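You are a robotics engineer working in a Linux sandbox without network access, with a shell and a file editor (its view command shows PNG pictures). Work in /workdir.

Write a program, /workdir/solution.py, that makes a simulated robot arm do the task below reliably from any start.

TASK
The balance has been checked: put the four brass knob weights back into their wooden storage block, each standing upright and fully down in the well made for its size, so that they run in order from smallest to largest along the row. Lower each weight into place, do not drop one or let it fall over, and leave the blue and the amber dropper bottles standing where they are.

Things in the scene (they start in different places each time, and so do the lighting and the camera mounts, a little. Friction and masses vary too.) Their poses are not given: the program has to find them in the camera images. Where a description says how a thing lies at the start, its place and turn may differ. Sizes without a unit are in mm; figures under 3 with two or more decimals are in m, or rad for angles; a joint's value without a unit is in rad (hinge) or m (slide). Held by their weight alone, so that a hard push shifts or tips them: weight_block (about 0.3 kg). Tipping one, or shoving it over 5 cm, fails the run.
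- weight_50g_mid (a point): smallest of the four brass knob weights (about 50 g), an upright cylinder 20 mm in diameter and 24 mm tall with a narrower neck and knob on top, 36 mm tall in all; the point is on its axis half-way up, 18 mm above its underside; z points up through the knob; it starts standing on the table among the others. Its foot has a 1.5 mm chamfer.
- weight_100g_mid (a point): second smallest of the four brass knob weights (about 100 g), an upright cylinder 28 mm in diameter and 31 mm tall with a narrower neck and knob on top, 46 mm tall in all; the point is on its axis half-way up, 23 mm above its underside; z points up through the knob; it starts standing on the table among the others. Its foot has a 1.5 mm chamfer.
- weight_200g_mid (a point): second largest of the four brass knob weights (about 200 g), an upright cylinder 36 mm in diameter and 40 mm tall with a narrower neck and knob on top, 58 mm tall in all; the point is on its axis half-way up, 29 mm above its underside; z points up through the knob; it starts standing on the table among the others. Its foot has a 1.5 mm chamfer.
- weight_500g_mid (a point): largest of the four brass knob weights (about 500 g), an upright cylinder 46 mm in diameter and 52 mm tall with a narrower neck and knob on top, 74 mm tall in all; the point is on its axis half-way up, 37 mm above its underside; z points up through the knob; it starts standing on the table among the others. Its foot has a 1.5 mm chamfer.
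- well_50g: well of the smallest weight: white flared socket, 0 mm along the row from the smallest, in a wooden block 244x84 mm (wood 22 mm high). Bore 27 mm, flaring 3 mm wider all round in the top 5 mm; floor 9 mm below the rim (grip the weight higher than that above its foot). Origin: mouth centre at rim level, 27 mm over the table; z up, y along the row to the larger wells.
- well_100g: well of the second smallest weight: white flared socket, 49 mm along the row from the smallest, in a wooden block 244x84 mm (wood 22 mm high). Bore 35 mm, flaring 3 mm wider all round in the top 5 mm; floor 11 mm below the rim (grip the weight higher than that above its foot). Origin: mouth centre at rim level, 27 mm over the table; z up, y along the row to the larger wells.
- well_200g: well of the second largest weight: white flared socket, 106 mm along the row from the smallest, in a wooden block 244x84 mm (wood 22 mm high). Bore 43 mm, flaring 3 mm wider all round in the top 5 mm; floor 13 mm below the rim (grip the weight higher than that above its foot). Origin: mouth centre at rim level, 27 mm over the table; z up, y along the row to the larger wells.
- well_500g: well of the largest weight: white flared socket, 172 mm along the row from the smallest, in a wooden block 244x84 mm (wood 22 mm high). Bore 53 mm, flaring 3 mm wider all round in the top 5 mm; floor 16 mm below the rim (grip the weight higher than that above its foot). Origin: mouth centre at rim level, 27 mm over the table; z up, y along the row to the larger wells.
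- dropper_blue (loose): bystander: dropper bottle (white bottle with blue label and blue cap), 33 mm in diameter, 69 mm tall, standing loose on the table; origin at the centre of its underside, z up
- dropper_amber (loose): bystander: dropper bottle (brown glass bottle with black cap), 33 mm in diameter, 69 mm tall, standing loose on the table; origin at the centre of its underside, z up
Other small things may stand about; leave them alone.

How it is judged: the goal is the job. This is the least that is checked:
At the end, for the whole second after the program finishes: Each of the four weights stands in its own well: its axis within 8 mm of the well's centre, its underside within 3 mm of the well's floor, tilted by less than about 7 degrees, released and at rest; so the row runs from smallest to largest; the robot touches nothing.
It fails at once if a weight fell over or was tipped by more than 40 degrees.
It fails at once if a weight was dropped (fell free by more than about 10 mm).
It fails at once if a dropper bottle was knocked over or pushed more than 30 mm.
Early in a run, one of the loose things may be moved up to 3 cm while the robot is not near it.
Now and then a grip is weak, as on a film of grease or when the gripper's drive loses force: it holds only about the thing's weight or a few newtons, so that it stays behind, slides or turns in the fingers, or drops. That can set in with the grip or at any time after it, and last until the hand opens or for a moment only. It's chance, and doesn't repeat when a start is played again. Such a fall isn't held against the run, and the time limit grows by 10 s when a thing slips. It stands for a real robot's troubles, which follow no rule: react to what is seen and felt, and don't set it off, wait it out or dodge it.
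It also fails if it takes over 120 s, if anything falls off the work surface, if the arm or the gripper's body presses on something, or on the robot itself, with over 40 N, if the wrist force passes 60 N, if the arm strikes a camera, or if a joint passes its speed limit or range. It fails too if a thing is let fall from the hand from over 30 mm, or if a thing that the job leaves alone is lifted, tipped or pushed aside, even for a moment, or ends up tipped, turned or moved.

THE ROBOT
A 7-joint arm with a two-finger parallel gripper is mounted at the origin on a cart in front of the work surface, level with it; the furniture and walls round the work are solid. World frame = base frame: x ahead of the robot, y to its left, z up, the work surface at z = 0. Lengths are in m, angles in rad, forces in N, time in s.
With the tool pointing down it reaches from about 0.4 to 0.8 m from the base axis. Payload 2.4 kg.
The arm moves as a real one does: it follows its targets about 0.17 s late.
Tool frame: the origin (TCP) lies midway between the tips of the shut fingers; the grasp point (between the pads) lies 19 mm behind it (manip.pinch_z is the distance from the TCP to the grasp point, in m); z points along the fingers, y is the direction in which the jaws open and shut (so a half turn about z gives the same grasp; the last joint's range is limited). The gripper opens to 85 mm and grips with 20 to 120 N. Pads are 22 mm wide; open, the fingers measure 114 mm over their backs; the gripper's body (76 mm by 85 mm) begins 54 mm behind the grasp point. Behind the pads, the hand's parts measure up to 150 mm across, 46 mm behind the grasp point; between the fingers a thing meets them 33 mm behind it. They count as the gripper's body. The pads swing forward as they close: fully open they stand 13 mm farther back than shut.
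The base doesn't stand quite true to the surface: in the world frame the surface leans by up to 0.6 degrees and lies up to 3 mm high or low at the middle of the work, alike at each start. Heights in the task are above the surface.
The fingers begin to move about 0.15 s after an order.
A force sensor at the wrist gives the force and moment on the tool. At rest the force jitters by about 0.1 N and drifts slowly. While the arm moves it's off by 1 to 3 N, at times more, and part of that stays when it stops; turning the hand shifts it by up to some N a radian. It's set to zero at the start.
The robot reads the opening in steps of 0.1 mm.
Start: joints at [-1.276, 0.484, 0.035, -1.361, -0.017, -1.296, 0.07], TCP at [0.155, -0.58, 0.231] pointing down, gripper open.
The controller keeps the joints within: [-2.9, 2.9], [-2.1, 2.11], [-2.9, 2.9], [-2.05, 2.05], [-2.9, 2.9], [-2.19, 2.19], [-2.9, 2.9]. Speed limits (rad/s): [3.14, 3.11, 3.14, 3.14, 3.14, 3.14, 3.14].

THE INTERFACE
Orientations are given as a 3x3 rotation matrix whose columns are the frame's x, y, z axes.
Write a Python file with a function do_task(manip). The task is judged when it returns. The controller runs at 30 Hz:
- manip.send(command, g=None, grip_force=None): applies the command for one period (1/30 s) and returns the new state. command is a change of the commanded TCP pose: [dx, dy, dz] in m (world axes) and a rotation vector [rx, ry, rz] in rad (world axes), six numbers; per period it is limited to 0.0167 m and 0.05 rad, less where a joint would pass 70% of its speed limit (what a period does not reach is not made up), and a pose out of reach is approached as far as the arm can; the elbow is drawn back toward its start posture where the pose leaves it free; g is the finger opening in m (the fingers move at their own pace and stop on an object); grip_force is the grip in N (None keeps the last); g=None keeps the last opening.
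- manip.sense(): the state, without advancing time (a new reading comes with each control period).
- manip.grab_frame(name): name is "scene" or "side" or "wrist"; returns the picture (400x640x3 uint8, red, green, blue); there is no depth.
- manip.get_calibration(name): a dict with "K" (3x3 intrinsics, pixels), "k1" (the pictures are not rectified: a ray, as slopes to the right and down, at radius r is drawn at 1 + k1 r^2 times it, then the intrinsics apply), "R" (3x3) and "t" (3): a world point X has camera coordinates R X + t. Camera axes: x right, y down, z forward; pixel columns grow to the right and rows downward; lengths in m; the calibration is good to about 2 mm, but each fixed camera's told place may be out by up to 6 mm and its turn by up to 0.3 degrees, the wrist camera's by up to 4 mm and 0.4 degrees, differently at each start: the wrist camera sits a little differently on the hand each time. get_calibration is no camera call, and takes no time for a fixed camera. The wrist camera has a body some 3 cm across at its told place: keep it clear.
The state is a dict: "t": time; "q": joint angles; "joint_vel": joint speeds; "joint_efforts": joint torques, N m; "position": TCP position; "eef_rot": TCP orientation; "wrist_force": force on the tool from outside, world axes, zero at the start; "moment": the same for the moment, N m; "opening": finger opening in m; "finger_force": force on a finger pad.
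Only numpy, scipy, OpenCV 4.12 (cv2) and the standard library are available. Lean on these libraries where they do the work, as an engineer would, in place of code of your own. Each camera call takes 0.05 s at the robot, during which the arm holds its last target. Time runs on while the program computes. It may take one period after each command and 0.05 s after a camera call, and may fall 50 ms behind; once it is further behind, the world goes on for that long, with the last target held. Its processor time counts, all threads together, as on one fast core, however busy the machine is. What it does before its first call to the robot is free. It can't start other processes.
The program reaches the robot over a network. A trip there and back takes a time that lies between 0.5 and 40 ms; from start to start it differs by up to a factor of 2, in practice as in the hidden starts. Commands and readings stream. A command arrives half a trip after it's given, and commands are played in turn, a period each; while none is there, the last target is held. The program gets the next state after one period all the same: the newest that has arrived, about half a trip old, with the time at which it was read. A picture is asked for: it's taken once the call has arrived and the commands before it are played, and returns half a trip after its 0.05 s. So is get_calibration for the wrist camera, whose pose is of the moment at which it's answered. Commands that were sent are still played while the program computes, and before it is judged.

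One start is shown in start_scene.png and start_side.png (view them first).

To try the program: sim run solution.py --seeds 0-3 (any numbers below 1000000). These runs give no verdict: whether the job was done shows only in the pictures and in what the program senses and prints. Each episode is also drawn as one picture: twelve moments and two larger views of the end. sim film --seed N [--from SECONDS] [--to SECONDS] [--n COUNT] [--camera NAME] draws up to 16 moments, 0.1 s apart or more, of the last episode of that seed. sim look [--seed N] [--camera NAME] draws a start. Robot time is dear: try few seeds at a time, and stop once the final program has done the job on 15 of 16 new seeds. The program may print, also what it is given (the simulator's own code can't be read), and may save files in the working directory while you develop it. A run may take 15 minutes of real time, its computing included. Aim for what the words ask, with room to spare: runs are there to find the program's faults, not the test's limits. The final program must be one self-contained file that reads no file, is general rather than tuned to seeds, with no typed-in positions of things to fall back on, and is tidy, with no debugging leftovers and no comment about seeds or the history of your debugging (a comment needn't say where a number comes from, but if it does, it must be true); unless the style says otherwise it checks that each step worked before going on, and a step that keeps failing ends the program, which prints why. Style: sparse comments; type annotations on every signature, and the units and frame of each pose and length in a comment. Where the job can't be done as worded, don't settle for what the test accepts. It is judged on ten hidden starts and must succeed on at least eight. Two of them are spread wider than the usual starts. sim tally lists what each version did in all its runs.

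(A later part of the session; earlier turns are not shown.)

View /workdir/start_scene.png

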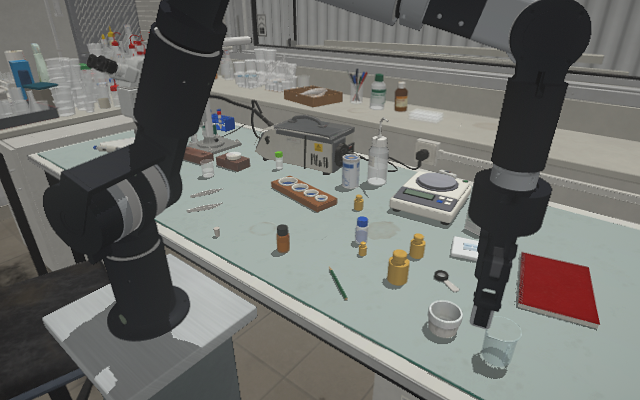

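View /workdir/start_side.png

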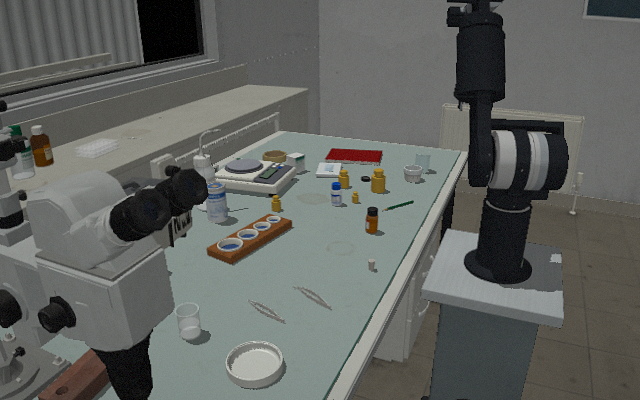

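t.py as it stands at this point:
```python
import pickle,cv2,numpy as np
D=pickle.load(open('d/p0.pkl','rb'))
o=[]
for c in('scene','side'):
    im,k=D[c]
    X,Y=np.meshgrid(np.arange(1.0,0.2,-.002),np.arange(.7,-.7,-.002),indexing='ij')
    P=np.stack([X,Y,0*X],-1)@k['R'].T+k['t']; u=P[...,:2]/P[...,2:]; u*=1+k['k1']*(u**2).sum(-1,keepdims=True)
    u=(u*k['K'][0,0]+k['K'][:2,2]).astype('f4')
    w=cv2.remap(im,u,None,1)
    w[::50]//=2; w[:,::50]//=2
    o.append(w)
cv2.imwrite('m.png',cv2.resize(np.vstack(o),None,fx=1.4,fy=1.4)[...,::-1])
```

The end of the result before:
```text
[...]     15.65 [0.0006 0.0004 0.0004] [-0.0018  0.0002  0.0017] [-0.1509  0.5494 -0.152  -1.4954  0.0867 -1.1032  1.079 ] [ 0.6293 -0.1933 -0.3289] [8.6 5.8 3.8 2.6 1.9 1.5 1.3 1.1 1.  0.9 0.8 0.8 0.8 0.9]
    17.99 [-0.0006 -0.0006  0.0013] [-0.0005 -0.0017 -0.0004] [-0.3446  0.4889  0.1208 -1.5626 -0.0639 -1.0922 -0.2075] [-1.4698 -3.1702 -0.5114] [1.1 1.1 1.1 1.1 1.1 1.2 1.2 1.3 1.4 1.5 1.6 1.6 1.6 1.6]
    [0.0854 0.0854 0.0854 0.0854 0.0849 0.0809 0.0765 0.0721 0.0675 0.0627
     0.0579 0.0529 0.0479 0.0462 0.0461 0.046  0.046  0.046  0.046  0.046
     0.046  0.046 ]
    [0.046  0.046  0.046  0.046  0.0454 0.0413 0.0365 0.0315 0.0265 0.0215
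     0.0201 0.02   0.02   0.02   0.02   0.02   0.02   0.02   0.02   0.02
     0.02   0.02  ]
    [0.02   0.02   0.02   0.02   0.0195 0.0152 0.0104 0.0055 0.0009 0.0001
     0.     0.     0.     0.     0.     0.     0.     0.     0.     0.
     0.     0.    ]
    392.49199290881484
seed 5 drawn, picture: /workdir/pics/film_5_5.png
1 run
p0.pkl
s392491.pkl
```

```bash
cd /workdir; mv d/s392491.pkl d/s5.pkl; python3 -c "
import cv2,numpy as np,pickle
np.set_printoptions(precision=4,suppress=True)
D=pickle.load(open('d/s5.pkl','rb'))
I=[d[1] for d in D if d[0]=='wrist'][1:]+[D[6][1]]
for c,im,k,s in D:
  if c=='wrist':
    R=s['eef_rot']; print(R.T@(-k['R'].T@k['t']-s['position']), (R.T@k['R'].T).ravel())
cv2.imwrite('m.png',np.vstack([np.hstack(I[i:i+3]) for i in (0,3,6,9)])[...,::-1])"
```

View /workdir/m.png

```text
[ 0.0814  0.0029 -0.1433] [ 0.0006 -0.9485 -0.3169  1.      0.0007 -0.0004  0.0006 -0.3169  0.9485]
[ 0.0814  0.0029 -0.1433] [ 0.0006 -0.9485 -0.3169  1.      0.0007 -0.0004  0.0006 -0.3169  0.9485]
[ 0.0813  0.003  -0.1433] [ 0.0006 -0.9485 -0.3168  1.      0.0007 -0.0004  0.0006 -0.3168  0.9485]
[ 0.0814  0.003  -0.1433] [ 0.0006 -0.9485 -0.3169  1.      0.0007 -0.0004  0.0006 -0.3169  0.9485]
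[ 0.0814  0.0029 -0.1433] [ 0.0006 -0.9485 -0.3169  1.      0.0007 -0.0004  0.0006 -0.3169  0.9485]
[ 0.0814  0.0029 -0.1433] [ 0.0006 -0.9485 -0.3168  1.      0.0007 -0.0003  0.0006 -0.3168  0.9485]
[ 0.0814  0.0029 -0.1433] [ 0.0006 -0.9485 -0.3169  1.      0.0007 -0.0004  0.0006 -0.3169  0.9485]
[ 0.0813  0.0029 -0.1433] [ 0.0006 -0.9485 -0.3169  1.      0.0007 -0.0003  0.0006 -0.3169  0.9485]
[ 0.0814  0.0029 -0.1433] [ 0.0006 -0.9485 -0.3169  1.      0.0007 -0.0004  0.0006 -0.3169  0.9485]
[ 0.0814  0.0029 -0.1433] [ 0.0006 -0.9485 -0.3169  1.      0.0008 -0.0004  0.0006 -0.3169  0.9485]
[ 0.0814  0.003  -0.1433] [ 0.0006 -0.9485 -0.3169  1.      0.0007 -0.0004  0.0006 -0.3169  0.9485]
[ 0.0814  0.0029 -0.1433] [ 0.0006 -0.9485 -0.3169  1.      0.0007 -0.0004  0.0006 -0.3169  0.9485]
```

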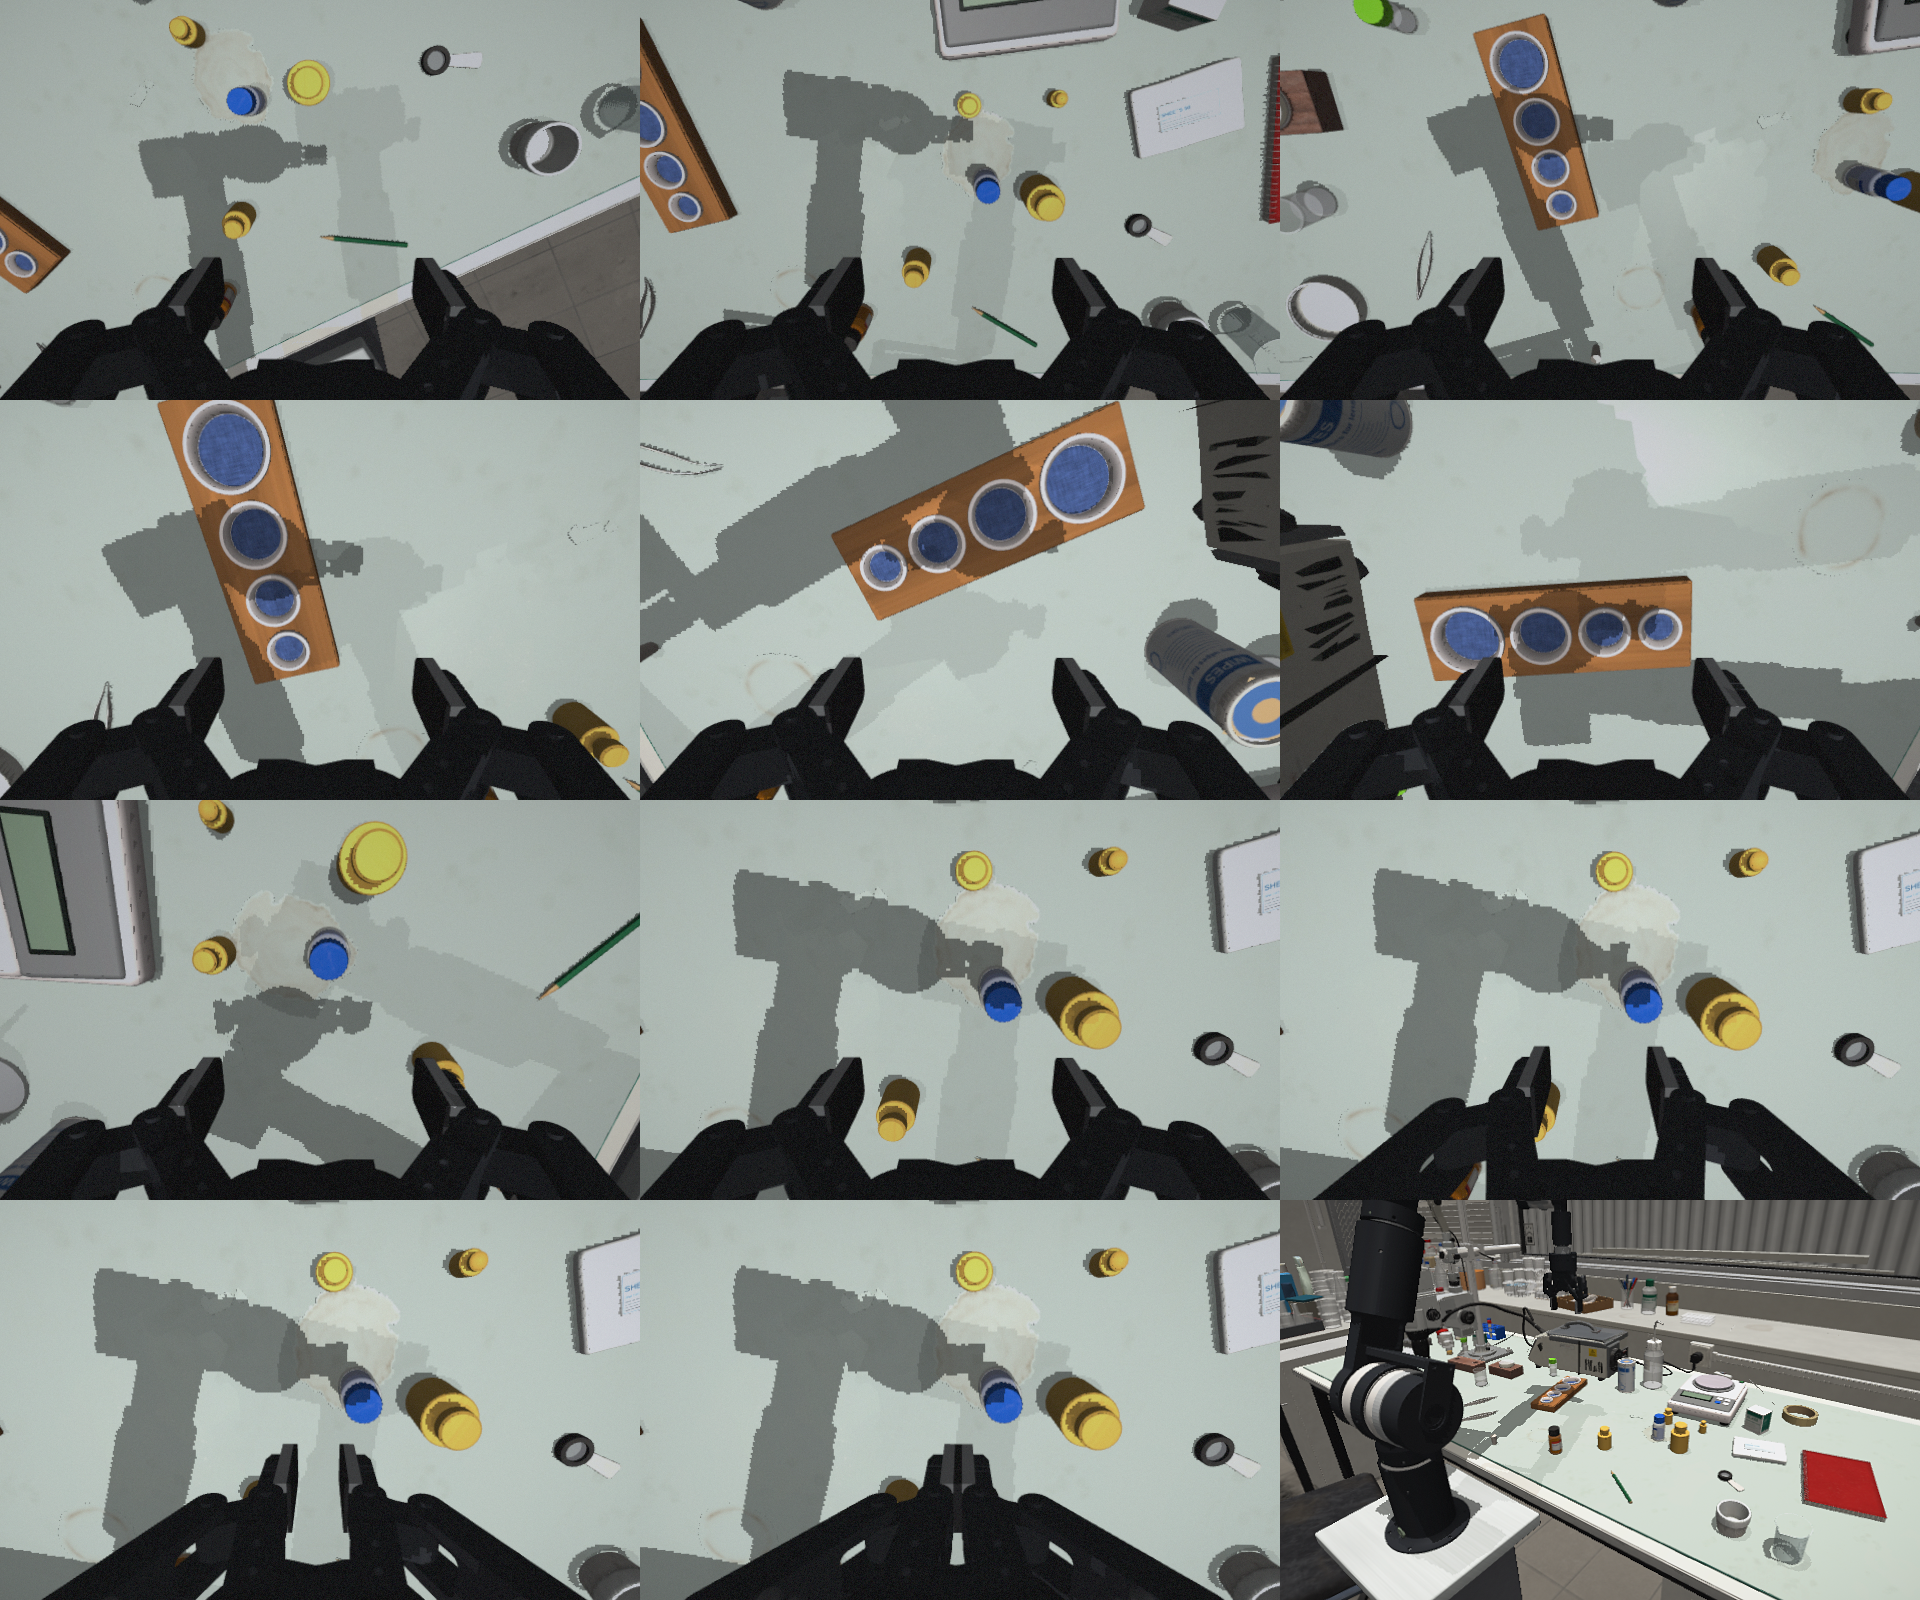

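```bash
cd /workdir; cat > t.py <<'E'
import pickle,cv2,numpy as np
D=pickle.load(open('d/s5.pkl','rb'))
print([d[0] for d in D])
a=D[12][1][30:260,290:520]; b=D[9][1][0:230,280:510]
cv2.imwrite('m.png',cv2.resize(np.hstack([a,b]),None,fx=4,fy=4,interpolation=0)[...,::-1])
o=[]
ims=[D[i][1] for i in (4,9,11,6,7)]+[cv2.imread(f)[...,::-1].copy() for f in('pics/look_1.png','pics/look_6.png','start_side.png')]
for im in ims:
    h=cv2.cvtColor(im,cv2.COLOR_RGB2HSV)
    print(np.bincount(h[...,0][(h[...,1]>110)&(h[...,2]>40)],minlength=40)[4:36])
    f=cv2.GaussianBlur(im.astype('f4'),(0,0),1)+4
    g=np.log(f[...,1])-.5*np.log(f[...,0]*f[...,2])
    o.append(np.hstack([im[...,::-1],cv2.applyColorMap(np.clip((g+.05)/.2*255,0,255).astype('u1'),cv2.COLORMAP_JET)]))
cv2.imwrite('m2.png',cv2.resize(np.hstack([np.vstack(o[:4]),np.vstack(o[4:])]),None,fx=.78,fy=.78,interpolation=3))
E
python3 t.py
```

View /workdir/m.png

View /workdir/m2.png

```text
['scene', 'side', 'wrist', 'wrist', 'wrist', 'wrist', 'scene', 'side', 'wrist', 'wrist', 'wrist', 'wrist', 'wrist', 'wrist', 'wrist', 'wrist']
[   5    2    2   19   37   40  120  164  292 1893 3322  500  340  210
  174  296  516  412  236  219  278  204  265  250  135   53   58  135
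    3    0    0    0]
[   0    0    0    0    0    1    1   12  368 5109 9749 1200  110   52
   12    2    1    0    0    0    0    0    0    0    0    0    0    0
    0    0    0    0]
[   0    0    0    0    0    0    0    0    0    0    0    1   10   21
   73  370 1327  681  426  286  296  302  254  202  146  312  603 1620
    6    0    0    0]
[  5   1   0  13  20  17   7  14  60 459 754 273  87  12  20 318 471  61
  42 119  16   3   0   0   0   0   0   0   0   0   0   0]
[  7  10  25  91 285 331 212 120 169 325 586 412 224 152  94 157 283 244
  58   8   2   1   0   0   0   0   0   0   0   0   0   0]
[ 24   7   9   3   9  12   7   6 285 434 181 570 118  44 819  33   3   7
  11  58  32   0   0   0   0   0   0   0   0   0   0   0]
[  3   3   2   2   1   1   2  10  23 482 571  29   6   0   9 412 297  16
  40  31  24   7   3   0   0   0   0   0   0   0   0   0]
[  5   4  10  25  52  65  72 105 261 500 378 179 160 137  57  12  57 287
 253  38   5   4   0   0   0   0   0   0   0   0   0   0]
```

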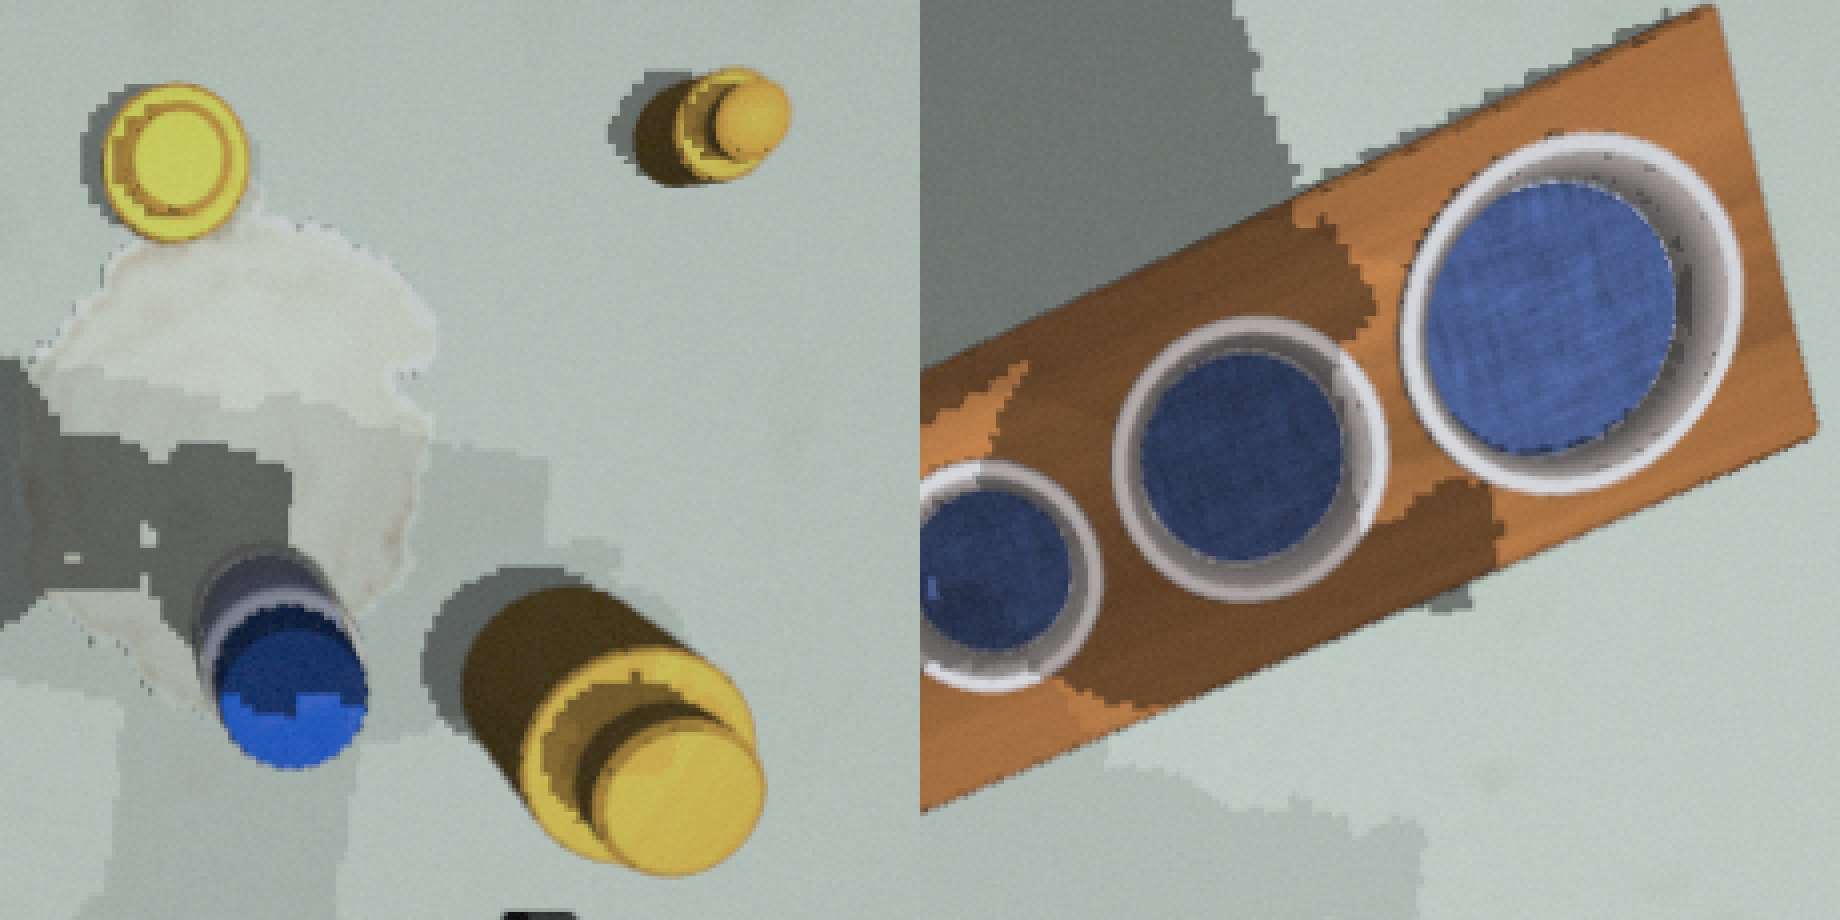

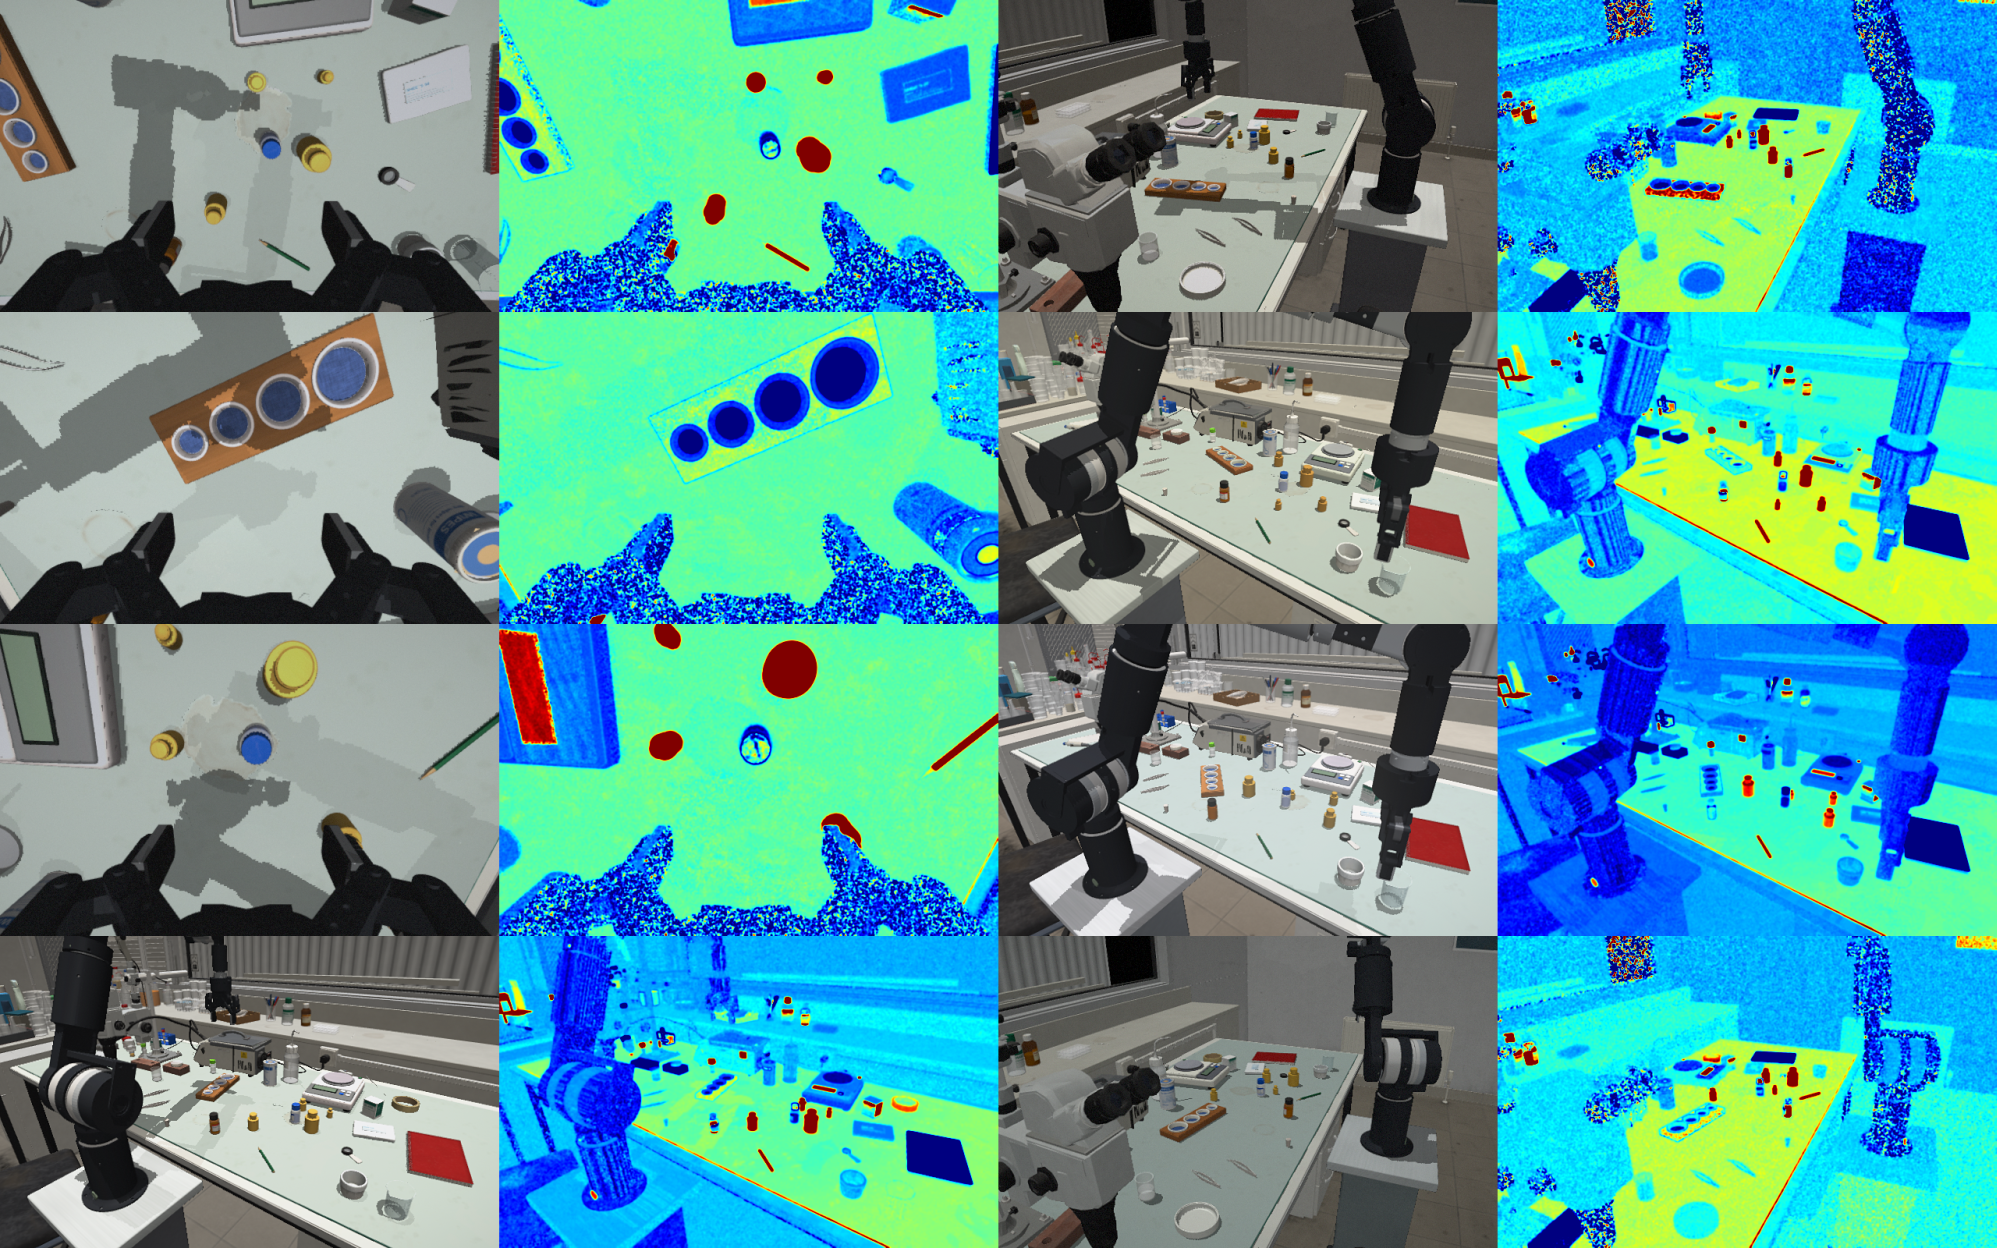

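```bash
cd /workdir; cat > vis.py <<'E'
"""Put four brass knob weights into their wells in the storage block.

Lengths are in m, angles in rad, forces in N and times in s. Points and poses
are in the world (base) frame unless a comment names another frame.
"""
from dataclasses import dataclass, replace
from typing import Any, Callable, Optional, Sequence

import cv2
import numpy as np
from scipy import ndimage
from scipy.optimize import least_squares
from scipy.spatial.transform import Rotation

cv2.setNumThreads(1)

Array = np.ndarray
UP = np.array([0.0, 0.0, 1.0])
RIM_Z = 0.027  # m, socket rims above the table
WOOD_Z = 0.022  # m, top of the wood above the table
BLOCK_SIZE = np.array([0.084, 0.244])  # m, across and along the row
ROW_MIDDLE = 0.0925  # m along the row, from the smallest well to the block's middle
SOCKET_WALL = 0.005  # m, from the bore to the socket's outside


def unit_circle(count: int) -> Array:
    angles = np.arange(count) * 2 * np.pi / count
    return np.c_[np.cos(angles), np.sin(angles)]


def cylinder(radius: float, low: float, high: float) -> Array:
    """Points on both end circles of a cylinder about the z axis (m, own frame)."""
    ring = radius * unit_circle(32)
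    return np.vstack([np.c_[ring, np.full(len(ring), z)] for z in (low, high)])


def turn(rotvec: Sequence[float]) -> Array:
    return cv2.Rodrigues(np.array(rotvec, float))[0]


def heading(yaw: float) -> Array:
    return np.array([np.cos(yaw), np.sin(yaw), 0.0])


def bearing(vector: Array) -> float:
    return float(np.arctan2(vector[1], vector[0]))


NORMALS = unit_circle(90).T


@dataclass(frozen=True)
class Weight:
    name: str
    mass: float  # kg
    radius: float  # m
    shoulder: float  # m above its underside
    height: float  # m above its underside
    well_along: float  # m along the row from the smallest well
    well_radius: float  # m
    well_depth: float  # m below the rim

    def parts(self) -> list[Array]:
        """Body, neck and knob as convex point sets (m, origin mid-underside, z up)."""
        r, chamfer = self.radius, 0.0015
        neck_top = (self.shoulder + self.height) / 2
        body = np.vstack([cylinder(r, chamfer, self.shoulder - chamfer / 2),
                          cylinder(r - chamfer, 0.0, self.shoulder)])
        return [body, cylinder(0.5 * r, self.shoulder, neck_top),
                cylinder(0.7 * r, neck_top, self.height - chamfer / 2)]


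WEIGHTS = (
    Weight("500 g", 0.5, 0.023, 0.052, 0.074, 0.172, 0.0265, 0.016),
    Weight("200 g", 0.2, 0.018, 0.040, 0.058, 0.106, 0.0215, 0.013),
    Weight("100 g", 0.1, 0.014, 0.031, 0.046, 0.049, 0.0175, 0.011),
    Weight("50 g", 0.05, 0.010, 0.024, 0.036, 0.0, 0.0135, 0.009),
)
# m, block frame: origin on the table under its middle, x along the row to the larger wells
SOCKETS = [cylinder(w.well_radius + SOCKET_WALL, WOOD_Z, RIM_Z)
           + [w.well_along - ROW_MIDDLE, 0, 0] for w in WEIGHTS]


@dataclass(frozen=True)
class Pose:
    pos: Array  # m, in the parent frame
    rot: Array  # columns are the axes in the parent frame

    def apply(self, points: Array) -> Array:
        return points @ self.rot.T + self.pos

    def inverse(self) -> "Pose":
        return Pose(-self.pos @ self.rot, self.rot.T)

    def __matmul__(self, other: "Pose") -> "Pose":
        return Pose(self.apply(other.pos), self.rot @ other.rot)

    def lean(self) -> float:
        return float(np.arccos(np.clip(self.rot[2, 2], -1, 1)))


def well_floor(block: Pose, weight: Weight) -> Array:
    return block.apply(np.array([weight.well_along - ROW_MIDDLE, 0, RIM_Z - weight.well_depth]))


# ---------------------------------------------------------------- vision

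@dataclass(frozen=True)
class View:
    """A picture as colour masks, with the camera that took it."""
    camera: Pose
    K: Array
    k1: float
    rgb: Array
    brass: Array
    wood: Array
    dark: Array

    def slopes(self, pixels: Array) -> Array:
        pixels = np.asarray(pixels, float).reshape(-1, 1, 2)
        if not len(pixels):
            return np.empty((0, 2))
        return cv2.undistortPoints(pixels, self.K, np.array([self.k1, 0, 0, 0]))[:, 0]

    def project(self, points: Array) -> Array:
        local = self.camera.inverse().apply(points)
        slopes = np.clip(local[:, :2] / np.maximum(local[:, 2:], 1e-6), -1.2, 1.2)
        slopes *= 1 + self.k1 * (slopes ** 2).sum(1, keepdims=True)
        return slopes * np.diag(self.K)[:2] + self.K[:2, 2]

    def on_plane(self, pixels: Array, z: float) -> Array:
        slopes = self.slopes(pixels)
        rays = np.c_[slopes, np.ones(len(slopes))] @ self.camera.rot.T
        return self.camera.pos + rays * (z - self.camera.pos[2]) / rays[:, 2:]

    def outline(self, mask: Array, hidden: Array) -> Array:
        """Ray slopes along a mask's border, except next to what may hide it."""
        clear = ~grow(hidden, 2)
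        across = np.argwhere((mask[:, 1:] != mask[:, :-1]) & clear[:, 1:]) + [0, 0.5]
        down = np.argwhere((mask[1:] != mask[:-1]) & clear[1:]) + [0.5, 0]
        return self.slopes(np.vstack([across, down])[:, ::-1])


def grow(mask: Array, pixels: int) -> Array:
    kernel = cv2.getStructuringElement(cv2.MORPH_ELLIPSE, (2 * pixels + 1,) * 2)
    return cv2.dilate(mask.astype(np.uint8), kernel) > 0


def make_view(rgb: Array, calibration: dict) -> View:
    hsv = cv2.cvtColor(rgb, cv2.COLOR_RGB2HSV)

    def band(low: tuple[int, int, int], high: tuple[int, int, int]) -> Array:
        return cv2.medianBlur(cv2.inRange(hsv, low, high), 3) > 0

    brass, wood = band((18, 105, 28), (34, 255, 255)), band((6, 95, 35), (17, 255, 255))
    dark = band((0, 0, 0), (180, 255, 42)) & ~brass & ~wood
    camera = Pose(np.array(calibration["t"]), np.array(calibration["R"])).inverse()
    return View(camera, np.array(calibration["K"]), calibration["k1"], rgb, brass, wood, dark)


def outline_gap(view: View, slopes: Array, parts: list[Array], pose: Pose) -> Array:
    """Signed distance (pixels) of rays from the silhouette of a union of convex parts."""
    in_camera = view.camera.inverse() @ pose
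    reach = slopes @ NORMALS
    gaps = []
    for part in parts:
        local = in_camera.apply(part)
        support = (local[:, :2] / local[:, 2:] @ NORMALS).max(0)
        gaps.append((reach - support).max(1))
    return np.min(gaps, axis=0) * view.K[0, 0]


def near_outline(view: View, slopes: Array, parts: list[Array], pose: Pose, gate: float) -> Array:
    """An even sample of the rays that pass within gate (m) of the silhouette."""
    limit = gate * view.K[0, 0] / np.linalg.norm(view.camera.pos - pose.pos)
    near = slopes[np.abs(outline_gap(view, slopes, parts, pose)) < limit]
    return near[np.random.default_rng(0).permutation(len(near))[:140]]


def fit_pose(edges: list[tuple[View, Array]], parts: list[Array], guess: Pose,
             freedom: Array, gates: Sequence[float]) -> Pose:
    """Fit a solid to outlines. Each row of freedom is a likely departure from the
    guess: a shift (m) and a turn (rad) about the solid's origin, in world axes."""
    def posed(x: Array) -> Pose:
        change = x @ freedom
        return Pose(guess.pos + change[:3], turn(change[3:]) @ guess.rot)

    def residuals(x: Array) -> Array:
        pose = posed(x)
        return np.concatenate([outline_gap(v, s, parts, pose) for v, s in near] + [x])

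    x = np.zeros(len(freedom))
    for gate in gates:
        near = [(v, near_outline(v, s, parts, posed(x), gate)) for v, s in edges]
        x = least_squares(residuals, x, loss="soft_l1", f_scale=0.7, ftol=1e-3, max_nfev=15).x
    return posed(x)


def freedoms(*spreads: float) -> Array:
    """Independent spreads in x, y, z (m) and about x, y, z (rad); zero is held fixed."""
    return np.diag(spreads)[np.nonzero(spreads)]


def socket_edges(view: View) -> tuple[View, Array]:
    return view, view.outline(view.wood, view.dark | view.brass)


def socket_support(view: View, block: Pose) -> float:
    """Share of the sockets' outline that the picture confirms."""
    gaps = outline_gap(*socket_edges(view), SOCKETS, block)
    expected = sum(2 * np.ptp(view.project(block.apply(s)), axis=0).sum() for s in SOCKETS)
    return float((np.abs(gaps) < 1.5).sum() / expected)


def find_block(view: View) -> tuple[float, Optional[Pose]]:
    found = [(0.0, None)]
    contours, _ = cv2.findContours(view.wood.astype(np.uint8), cv2.RETR_EXTERNAL,
                                   cv2.CHAIN_APPROX_SIMPLE)
    for contour in contours:
        corners = cv2.boxPoints(cv2.minAreaRect(
            view.on_plane(contour, WOOD_Z)[:, :2].astype(np.float32)))
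        sides = sorted(np.diff(corners[:3], axis=0), key=np.linalg.norm)
        if np.abs(np.linalg.norm(sides, axis=1) - BLOCK_SIZE).max() > 0.05:
            continue
        for row in (sides[1], -sides[1]):
            guess = Pose(np.r_[corners.mean(0), 0.0], turn(UP * bearing(row)))
            block = fit_pose([socket_edges(view)], SOCKETS, guess,
                             freedoms(0.02, 0.02, 0.004, 0, 0, 0.1), (0.012, 0.007, 0.004))
            found.append((socket_support(view, block), block))
    return max(found, key=lambda item: item[0])


def calibrate(views: list[View], guess: Pose) -> tuple[Pose, Pose]:
    """Fit the block and the wrist camera's true pose (in its told frame) together."""
    spread = np.repeat([0.01, 0.01, 0.003, 0.005], 3)
    spread[5] = 0.05

    def unpack(x: Array) -> tuple[Pose, Pose]:
        shift, twist, offset, aim = (x * spread).reshape(4, 3)
        return Pose(guess.pos + shift, turn(twist) @ guess.rot), Pose(offset, turn(aim))

    def residuals(x: Array) -> Array:
        block, mount = unpack(x)
        return np.concatenate([outline_gap(replace(v, camera=v.camera @ mount), s, SOCKETS, block)
                               for v, s in near] + [x])

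    near = []
    for view, slopes in map(socket_edges, views):
        alone = fit_pose([(view, slopes)], SOCKETS, guess,
                         freedoms(0.01, 0.01, 0.005, 0, 0, 0.05), (0.008, 0.005, 0.003))
        near.append((view, near_outline(view, slopes, SOCKETS, alone, 0.002)))
    return unpack(least_squares(residuals, np.zeros(12), ftol=1e-4, max_nfev=15).x)


def silhouette(view: View, parts: list[Array], pose: Pose) -> Array:
    canvas = np.zeros(view.brass.shape, np.uint8)
    for part in parts:
        hull = cv2.convexHull(np.rint(16 * view.project(pose.apply(part))).astype(np.int32))
        cv2.fillConvexPoly(canvas, hull, 1, shift=4)
    return canvas > 0


def brass_edges(view: View) -> tuple[View, Array]:
    return view, view.outline(view.brass, view.dark)


def weight_match(view: View, weight: Weight, pose: Pose) -> float:
    """1 when the visible silhouette is all brass and nothing just round it is."""
    shape = silhouette(view, weight.parts(), pose)
    inside = ~grow(~shape, 1) & ~view.dark
    around = grow(shape, 3) & ~grow(shape, 1) & ~view.dark
    if inside.sum() < max(30, 0.3 * shape.sum()) or not around.any():
        return 0.0
    return float(view.brass[inside].mean() - view.brass[around].mean())


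def brass_spots(view: View) -> list[tuple[Array, float]]:
    """Centre and radius (pixels) of the widest places in the brass mask."""
    depth = cv2.distanceTransform(view.brass.astype(np.uint8), cv2.DIST_L2, 5)
    spots = []
    while depth.max() > 4:
        _, radius, _, centre = cv2.minMaxLoc(depth)
        spots.append((np.array(centre, float), radius))
        cv2.circle(depth, centre, int(2 * radius), 0, -1)
    return spots


def find_standing(view: View, weight: Weight, table_z: float) -> tuple[float, Optional[Pose]]:
    found = [(0.0, None)]
    edges = [brass_edges(view)]
    for centre, radius in brass_spots(view):
        middle = view.on_plane(centre, table_z + weight.shoulder / 2)[0]
        size = radius * view.camera.inverse().apply(middle)[2] / view.K[0, 0]
        if 0.7 < size / weight.radius < 1.3:
            pose = fit_pose(edges, weight.parts(), Pose(np.r_[middle[:2], table_z], np.eye(3)),
                            freedoms(0.01, 0.01, 0, 0, 0, 0), (0.012, 0.004))
            found.append((weight_match(view, weight, pose), pose))
    return max(found, key=lambda item: item[0])


def bare_table(view: View, near: Array) -> Array:
    """Pixels with the tint that prevails on the table round a point, lit or shaded."""
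    log = np.log(cv2.GaussianBlur(view.rgb.astype(np.float32), (0, 0), 1.0) + 4)
    green = log[..., 1] - (log[..., 0] + log[..., 2]) / 2
    warm = log[..., 0] - log[..., 2]
    patch = silhouette(view, [cylinder(0.15, 0, 0)], Pose(near * [1, 1, 0], np.eye(3)))
    patch &= ~(view.dark | view.brass | view.wood)
    if not patch.any():
        return patch
    table = ((np.abs(green - np.median(green[patch])) < 0.027)
             & (np.abs(warm - np.median(warm[patch])) < 0.14) & ~view.dark)
    return cv2.medianBlur(table.astype(np.uint8), 3) > 0


def seen_through(points: Array, sights: list[tuple[View, Array]]) -> Array:
    """Which points are empty because some camera sees bare table behind them."""
    empty = np.zeros(len(points), bool)
    for view, table in sights:
        empty |= ndimage.map_coordinates(table, view.project(points).T[::-1], order=0)
    return empty
E
cat > t.py <<'E'
import pickle,time,vis
from vis import *
np.set_printoptions(precision=4,suppress=True)
D=pickle.load(open('d/s5.pkl','rb'))
V=[make_view(d[1],d[2]) for d in D]
for i in (4,5,8,9,10):
    t=time.time(); s,b=find_block(V[i]); print(i,s,b and (b.pos,bearing(b.rot[:,0])),time.time()-t)
b0=find_block(V[5])[1]
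for wall in (.004,.0045,.005,.0055,.006):
  SOCKETS[:]=[cylinder(w.well_radius + wall, WOOD_Z, RIM_Z)+ [w.well_along - ROW_MIDDLE, 0, 0] for w in WEIGHTS]
  t=time.time(); b,m=calibrate([V[i] for i in (5,8,9,10)],b0); t=time.time()-t
  W=[replace(v,camera=v.camera@m) for v in V]
  g=np.concatenate([outline_gap(*socket_edges(W[i]),SOCKETS,b) for i in (5,8,9,10)]); g=g[abs(g)<2]
  print(wall,b.pos,b.rot[:,2],m.pos,cv2.Rodrigues(m.rot)[0].T,g.mean(),g.std(),t)
  if wall==.005: W0=W
W=W0
for w in WEIGHTS:
    E=[]
    for i in (3,4,5,11,12):
        t=time.time(); s,p=find_standing(W[i],w,0); print(w.name,i,round(s,2),p and p.pos,round(time.time()-t,3))
        if s>.8: E.append(brass_edges(W[i])); P=p
    P=fit_pose(E,w.parts(),P,freedoms(.01,.01,.004,0,0,0),(.004,.003)); print(P.pos)
    N=[(v,near_outline(v,s,w.parts(),P,.004)) for v,s in E]
    def f(x):
        pa=replace(w,radius=x[3]).parts(); pa[2]=cylinder(x[4]*w.radius,(w.shoulder+w.height)/2,x[5])
        return np.concatenate([outline_gap(v,s,pa,Pose(x[:3],np.eye(3))) for v,s in N])
    r=least_squares(f,np.r_[P.pos,w.radius,.7,w.height],x_scale=[.001]*4+[.05,.001],loss='soft_l1'); print('  shape',r.x,r.fun.std())
E
OMP_NUM_THREADS=1 python3 t.py
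```

```text
4 0.5323430663499557 (array([0.611 , 0.1823, 0.0033]), 0.22674614700281198) 0.2292313575744629
5 0.909059895646639 (array([0.6138, 0.1874, 0.0039]), 0.23811445971403694) 0.16176748275756836
8 0.782103679397559 (array([0.6135, 0.1874, 0.0006]), 0.23632599706132593) 0.14372038841247559
9 0.7241262355799617 (array([0.6122, 0.1923, 0.0009]), 0.24485992089344627) 0.1439037322998047
10 0.7465457414636458 (array([0.6096, 0.1848, 0.0009]), 0.2352774618851604) 0.06973624229431152
0.004 [0.6092 0.1884 0.0059] [ 0.0181 -0.0345  0.9992] [-0.0026  0.0048  0.0012] [[0.0011 0.0027 0.0048]] 0.6588439249811769 0.9499561694917965 0.37380051612854004
0.0045 [0.6092 0.1886 0.0041] [ 0.0055 -0.0288  0.9996] [-0.0017  0.0045  0.0011] [[0.0005 0.0012 0.0022]] 0.6465630969980148 0.8835983046478862 0.34328246116638184
0.005 [0.6099 0.1894 0.0015] [ 0.0151 -0.027   0.9995] [-0.0022  0.0036  0.0008] [[0.     0.0026 0.0019]] 0.7572436051289179 0.6593474251590927 0.2725217342376709
0.0055 [ 0.6104  0.1896 -0.0002] [ 0.0121 -0.015   0.9998] [-0.0025  0.0032  0.0005] [[0.0004 0.0032 0.0018]] 0.5404064205903593 0.4992122252625575 0.22887349128723145
0.006 [ 0.6106  0.1895 -0.0013] [0.0081 0.0021 1.    ] [-0.0028  0.0026  0.0002] [[-0.0004  0.0039  0.0012]] 0.14337098413456262 0.3775648194302218 0.25375938415527344
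500 g 3 1.0 [ 0.5303 -0.2816  0.    ] 0.043
500 g 4 0.96 [ 0.5313 -0.2835  0.    ] 0.034
500 g 5 0.55 [ 0.4285 -0.1264  0.    ] 0.017
500 g 11 0.99 [ 0.5317 -0.2824  0.    ] 0.023
500 g 12 0.96 [ 0.5311 -0.2829  0.    ] 0.032
[ 0.531  -0.2828 -0.0024]
  shape [ 0.5315 -0.2824  0.0021  0.0223  0.6604  0.0711] 0.7451281293289694
200 g 3 0.98 [ 0.429  -0.1205  0.    ] 0.032
200 g 4 0.96 [ 0.4303 -0.1224  0.    ] 0.033
200 g 5 0.96 [ 0.4333 -0.1216  0.    ] 0.054
200 g 11 0.53 [ 0.6434 -0.1855  0.    ] 0.024
200 g 12 0.97 [ 0.43   -0.1218  0.    ] 0.049
[ 0.4307 -0.1222 -0.0003]
  shape [ 0.431  -0.1221  0.0015  0.0173  0.6848  0.0548] 0.8972494398889044
100 g 3 0.96 [ 0.6401 -0.1907  0.    ] 0.022
100 g 4 1.0 [ 0.6416 -0.1919  0.    ] 0.031
100 g 5 0.94 [ 0.645 -0.191  0.   ] 0.032
100 g 11 0.96 [ 0.6416 -0.1914  0.    ] 0.036
100 g 12 1.0 [ 0.6414 -0.1915  0.    ] 0.035
[ 0.6416 -0.1913 -0.0014]
  shape [ 0.6416 -0.1912  0.0001  0.0137  0.7038  0.0425] 0.8725114759725742
50 g 3 0.0 None 0.003
50 g 4 0.95 [ 0.6486 -0.2965  0.    ] 0.013
50 g 5 0.5 [ 0.5467 -0.2823  0.    ] 0.017
50 g 11 0.96 [ 0.649  -0.2956  0.    ] 0.045
50 g 12 0.94 [ 0.6481 -0.2956  0.    ] 0.015
[ 0.6485 -0.2957 -0.0005]
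  shape [ 0.6482 -0.2952  0.0026  0.0094  0.6916  0.0316] 0.4304572501310654
```

```bash
cd /workdir; sed -i 's/^SOCKET_WALL = 0.005/SOCKET_WALL = 0.006/' vis.py; cat > t.py <<'E'
import pickle,time,vis
from vis import *
np.set_printoptions(precision=4,suppress=True)
D=pickle.load(open('d/s5.pkl','rb'))
V=[make_view(d[1],d[2]) for d in D]
b0=find_block(V[5])[1]
b,m=calibrate([V[i] for i in (5,8,9,10)],b0)
W=[replace(v,camera=v.camera@m) for v in V]
print([socket_support(W[i],b) for i in (5,8,9,10)])
rows=[]
for w in WEIGHTS:
    E=[]
    for i in (3,4,5,11,12):
        s,p=find_standing(W[i],w,0)
        if s>.8: E.append(brass_edges(W[i])); P=p
    P=fit_pose(E,w.parts(),P,freedoms(.01,.01,.004,0,0,0),(.004,.003)); print(P.pos)
    row=[]
    for i in (3,4,5,8,11,12):
        v=W[i]; c=v.project(P.apply(UP[None]*w.height/2))[0]; s=3*.023/w.radius
        M=np.array([[s,0,150-s*c[0]],[0,s,150-s*c[1]]])
        im=v.rgb.copy(); im[v.brass,2]=0; im[v.brass,0]|=64
        im=cv2.warpAffine(im,M,(300,300),flags=0)
        for pa in w.parts(): cv2.polylines(im,[cv2.convexHull(np.rint(v.project(P.apply(pa))*s+M[:,2]).astype('i4'))],True,(0,0,255))
        row.append(im)
    rows.append(np.hstack(row))
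cv2.imwrite('m.png',np.vstack(rows)[...,::-1])
E
OMP_NUM_THREADS=1 python3 t.py
```

View /workdir/m.png

```text
[1.0132633816745604, 0.9702713657140603, 1.005488125462624, 0.9382729492538949]
[ 0.5315 -0.2835 -0.0035]
[ 0.4311 -0.1221 -0.0007]
[ 0.6426 -0.1913 -0.0031]
[ 0.6497 -0.2967 -0.0033]
```

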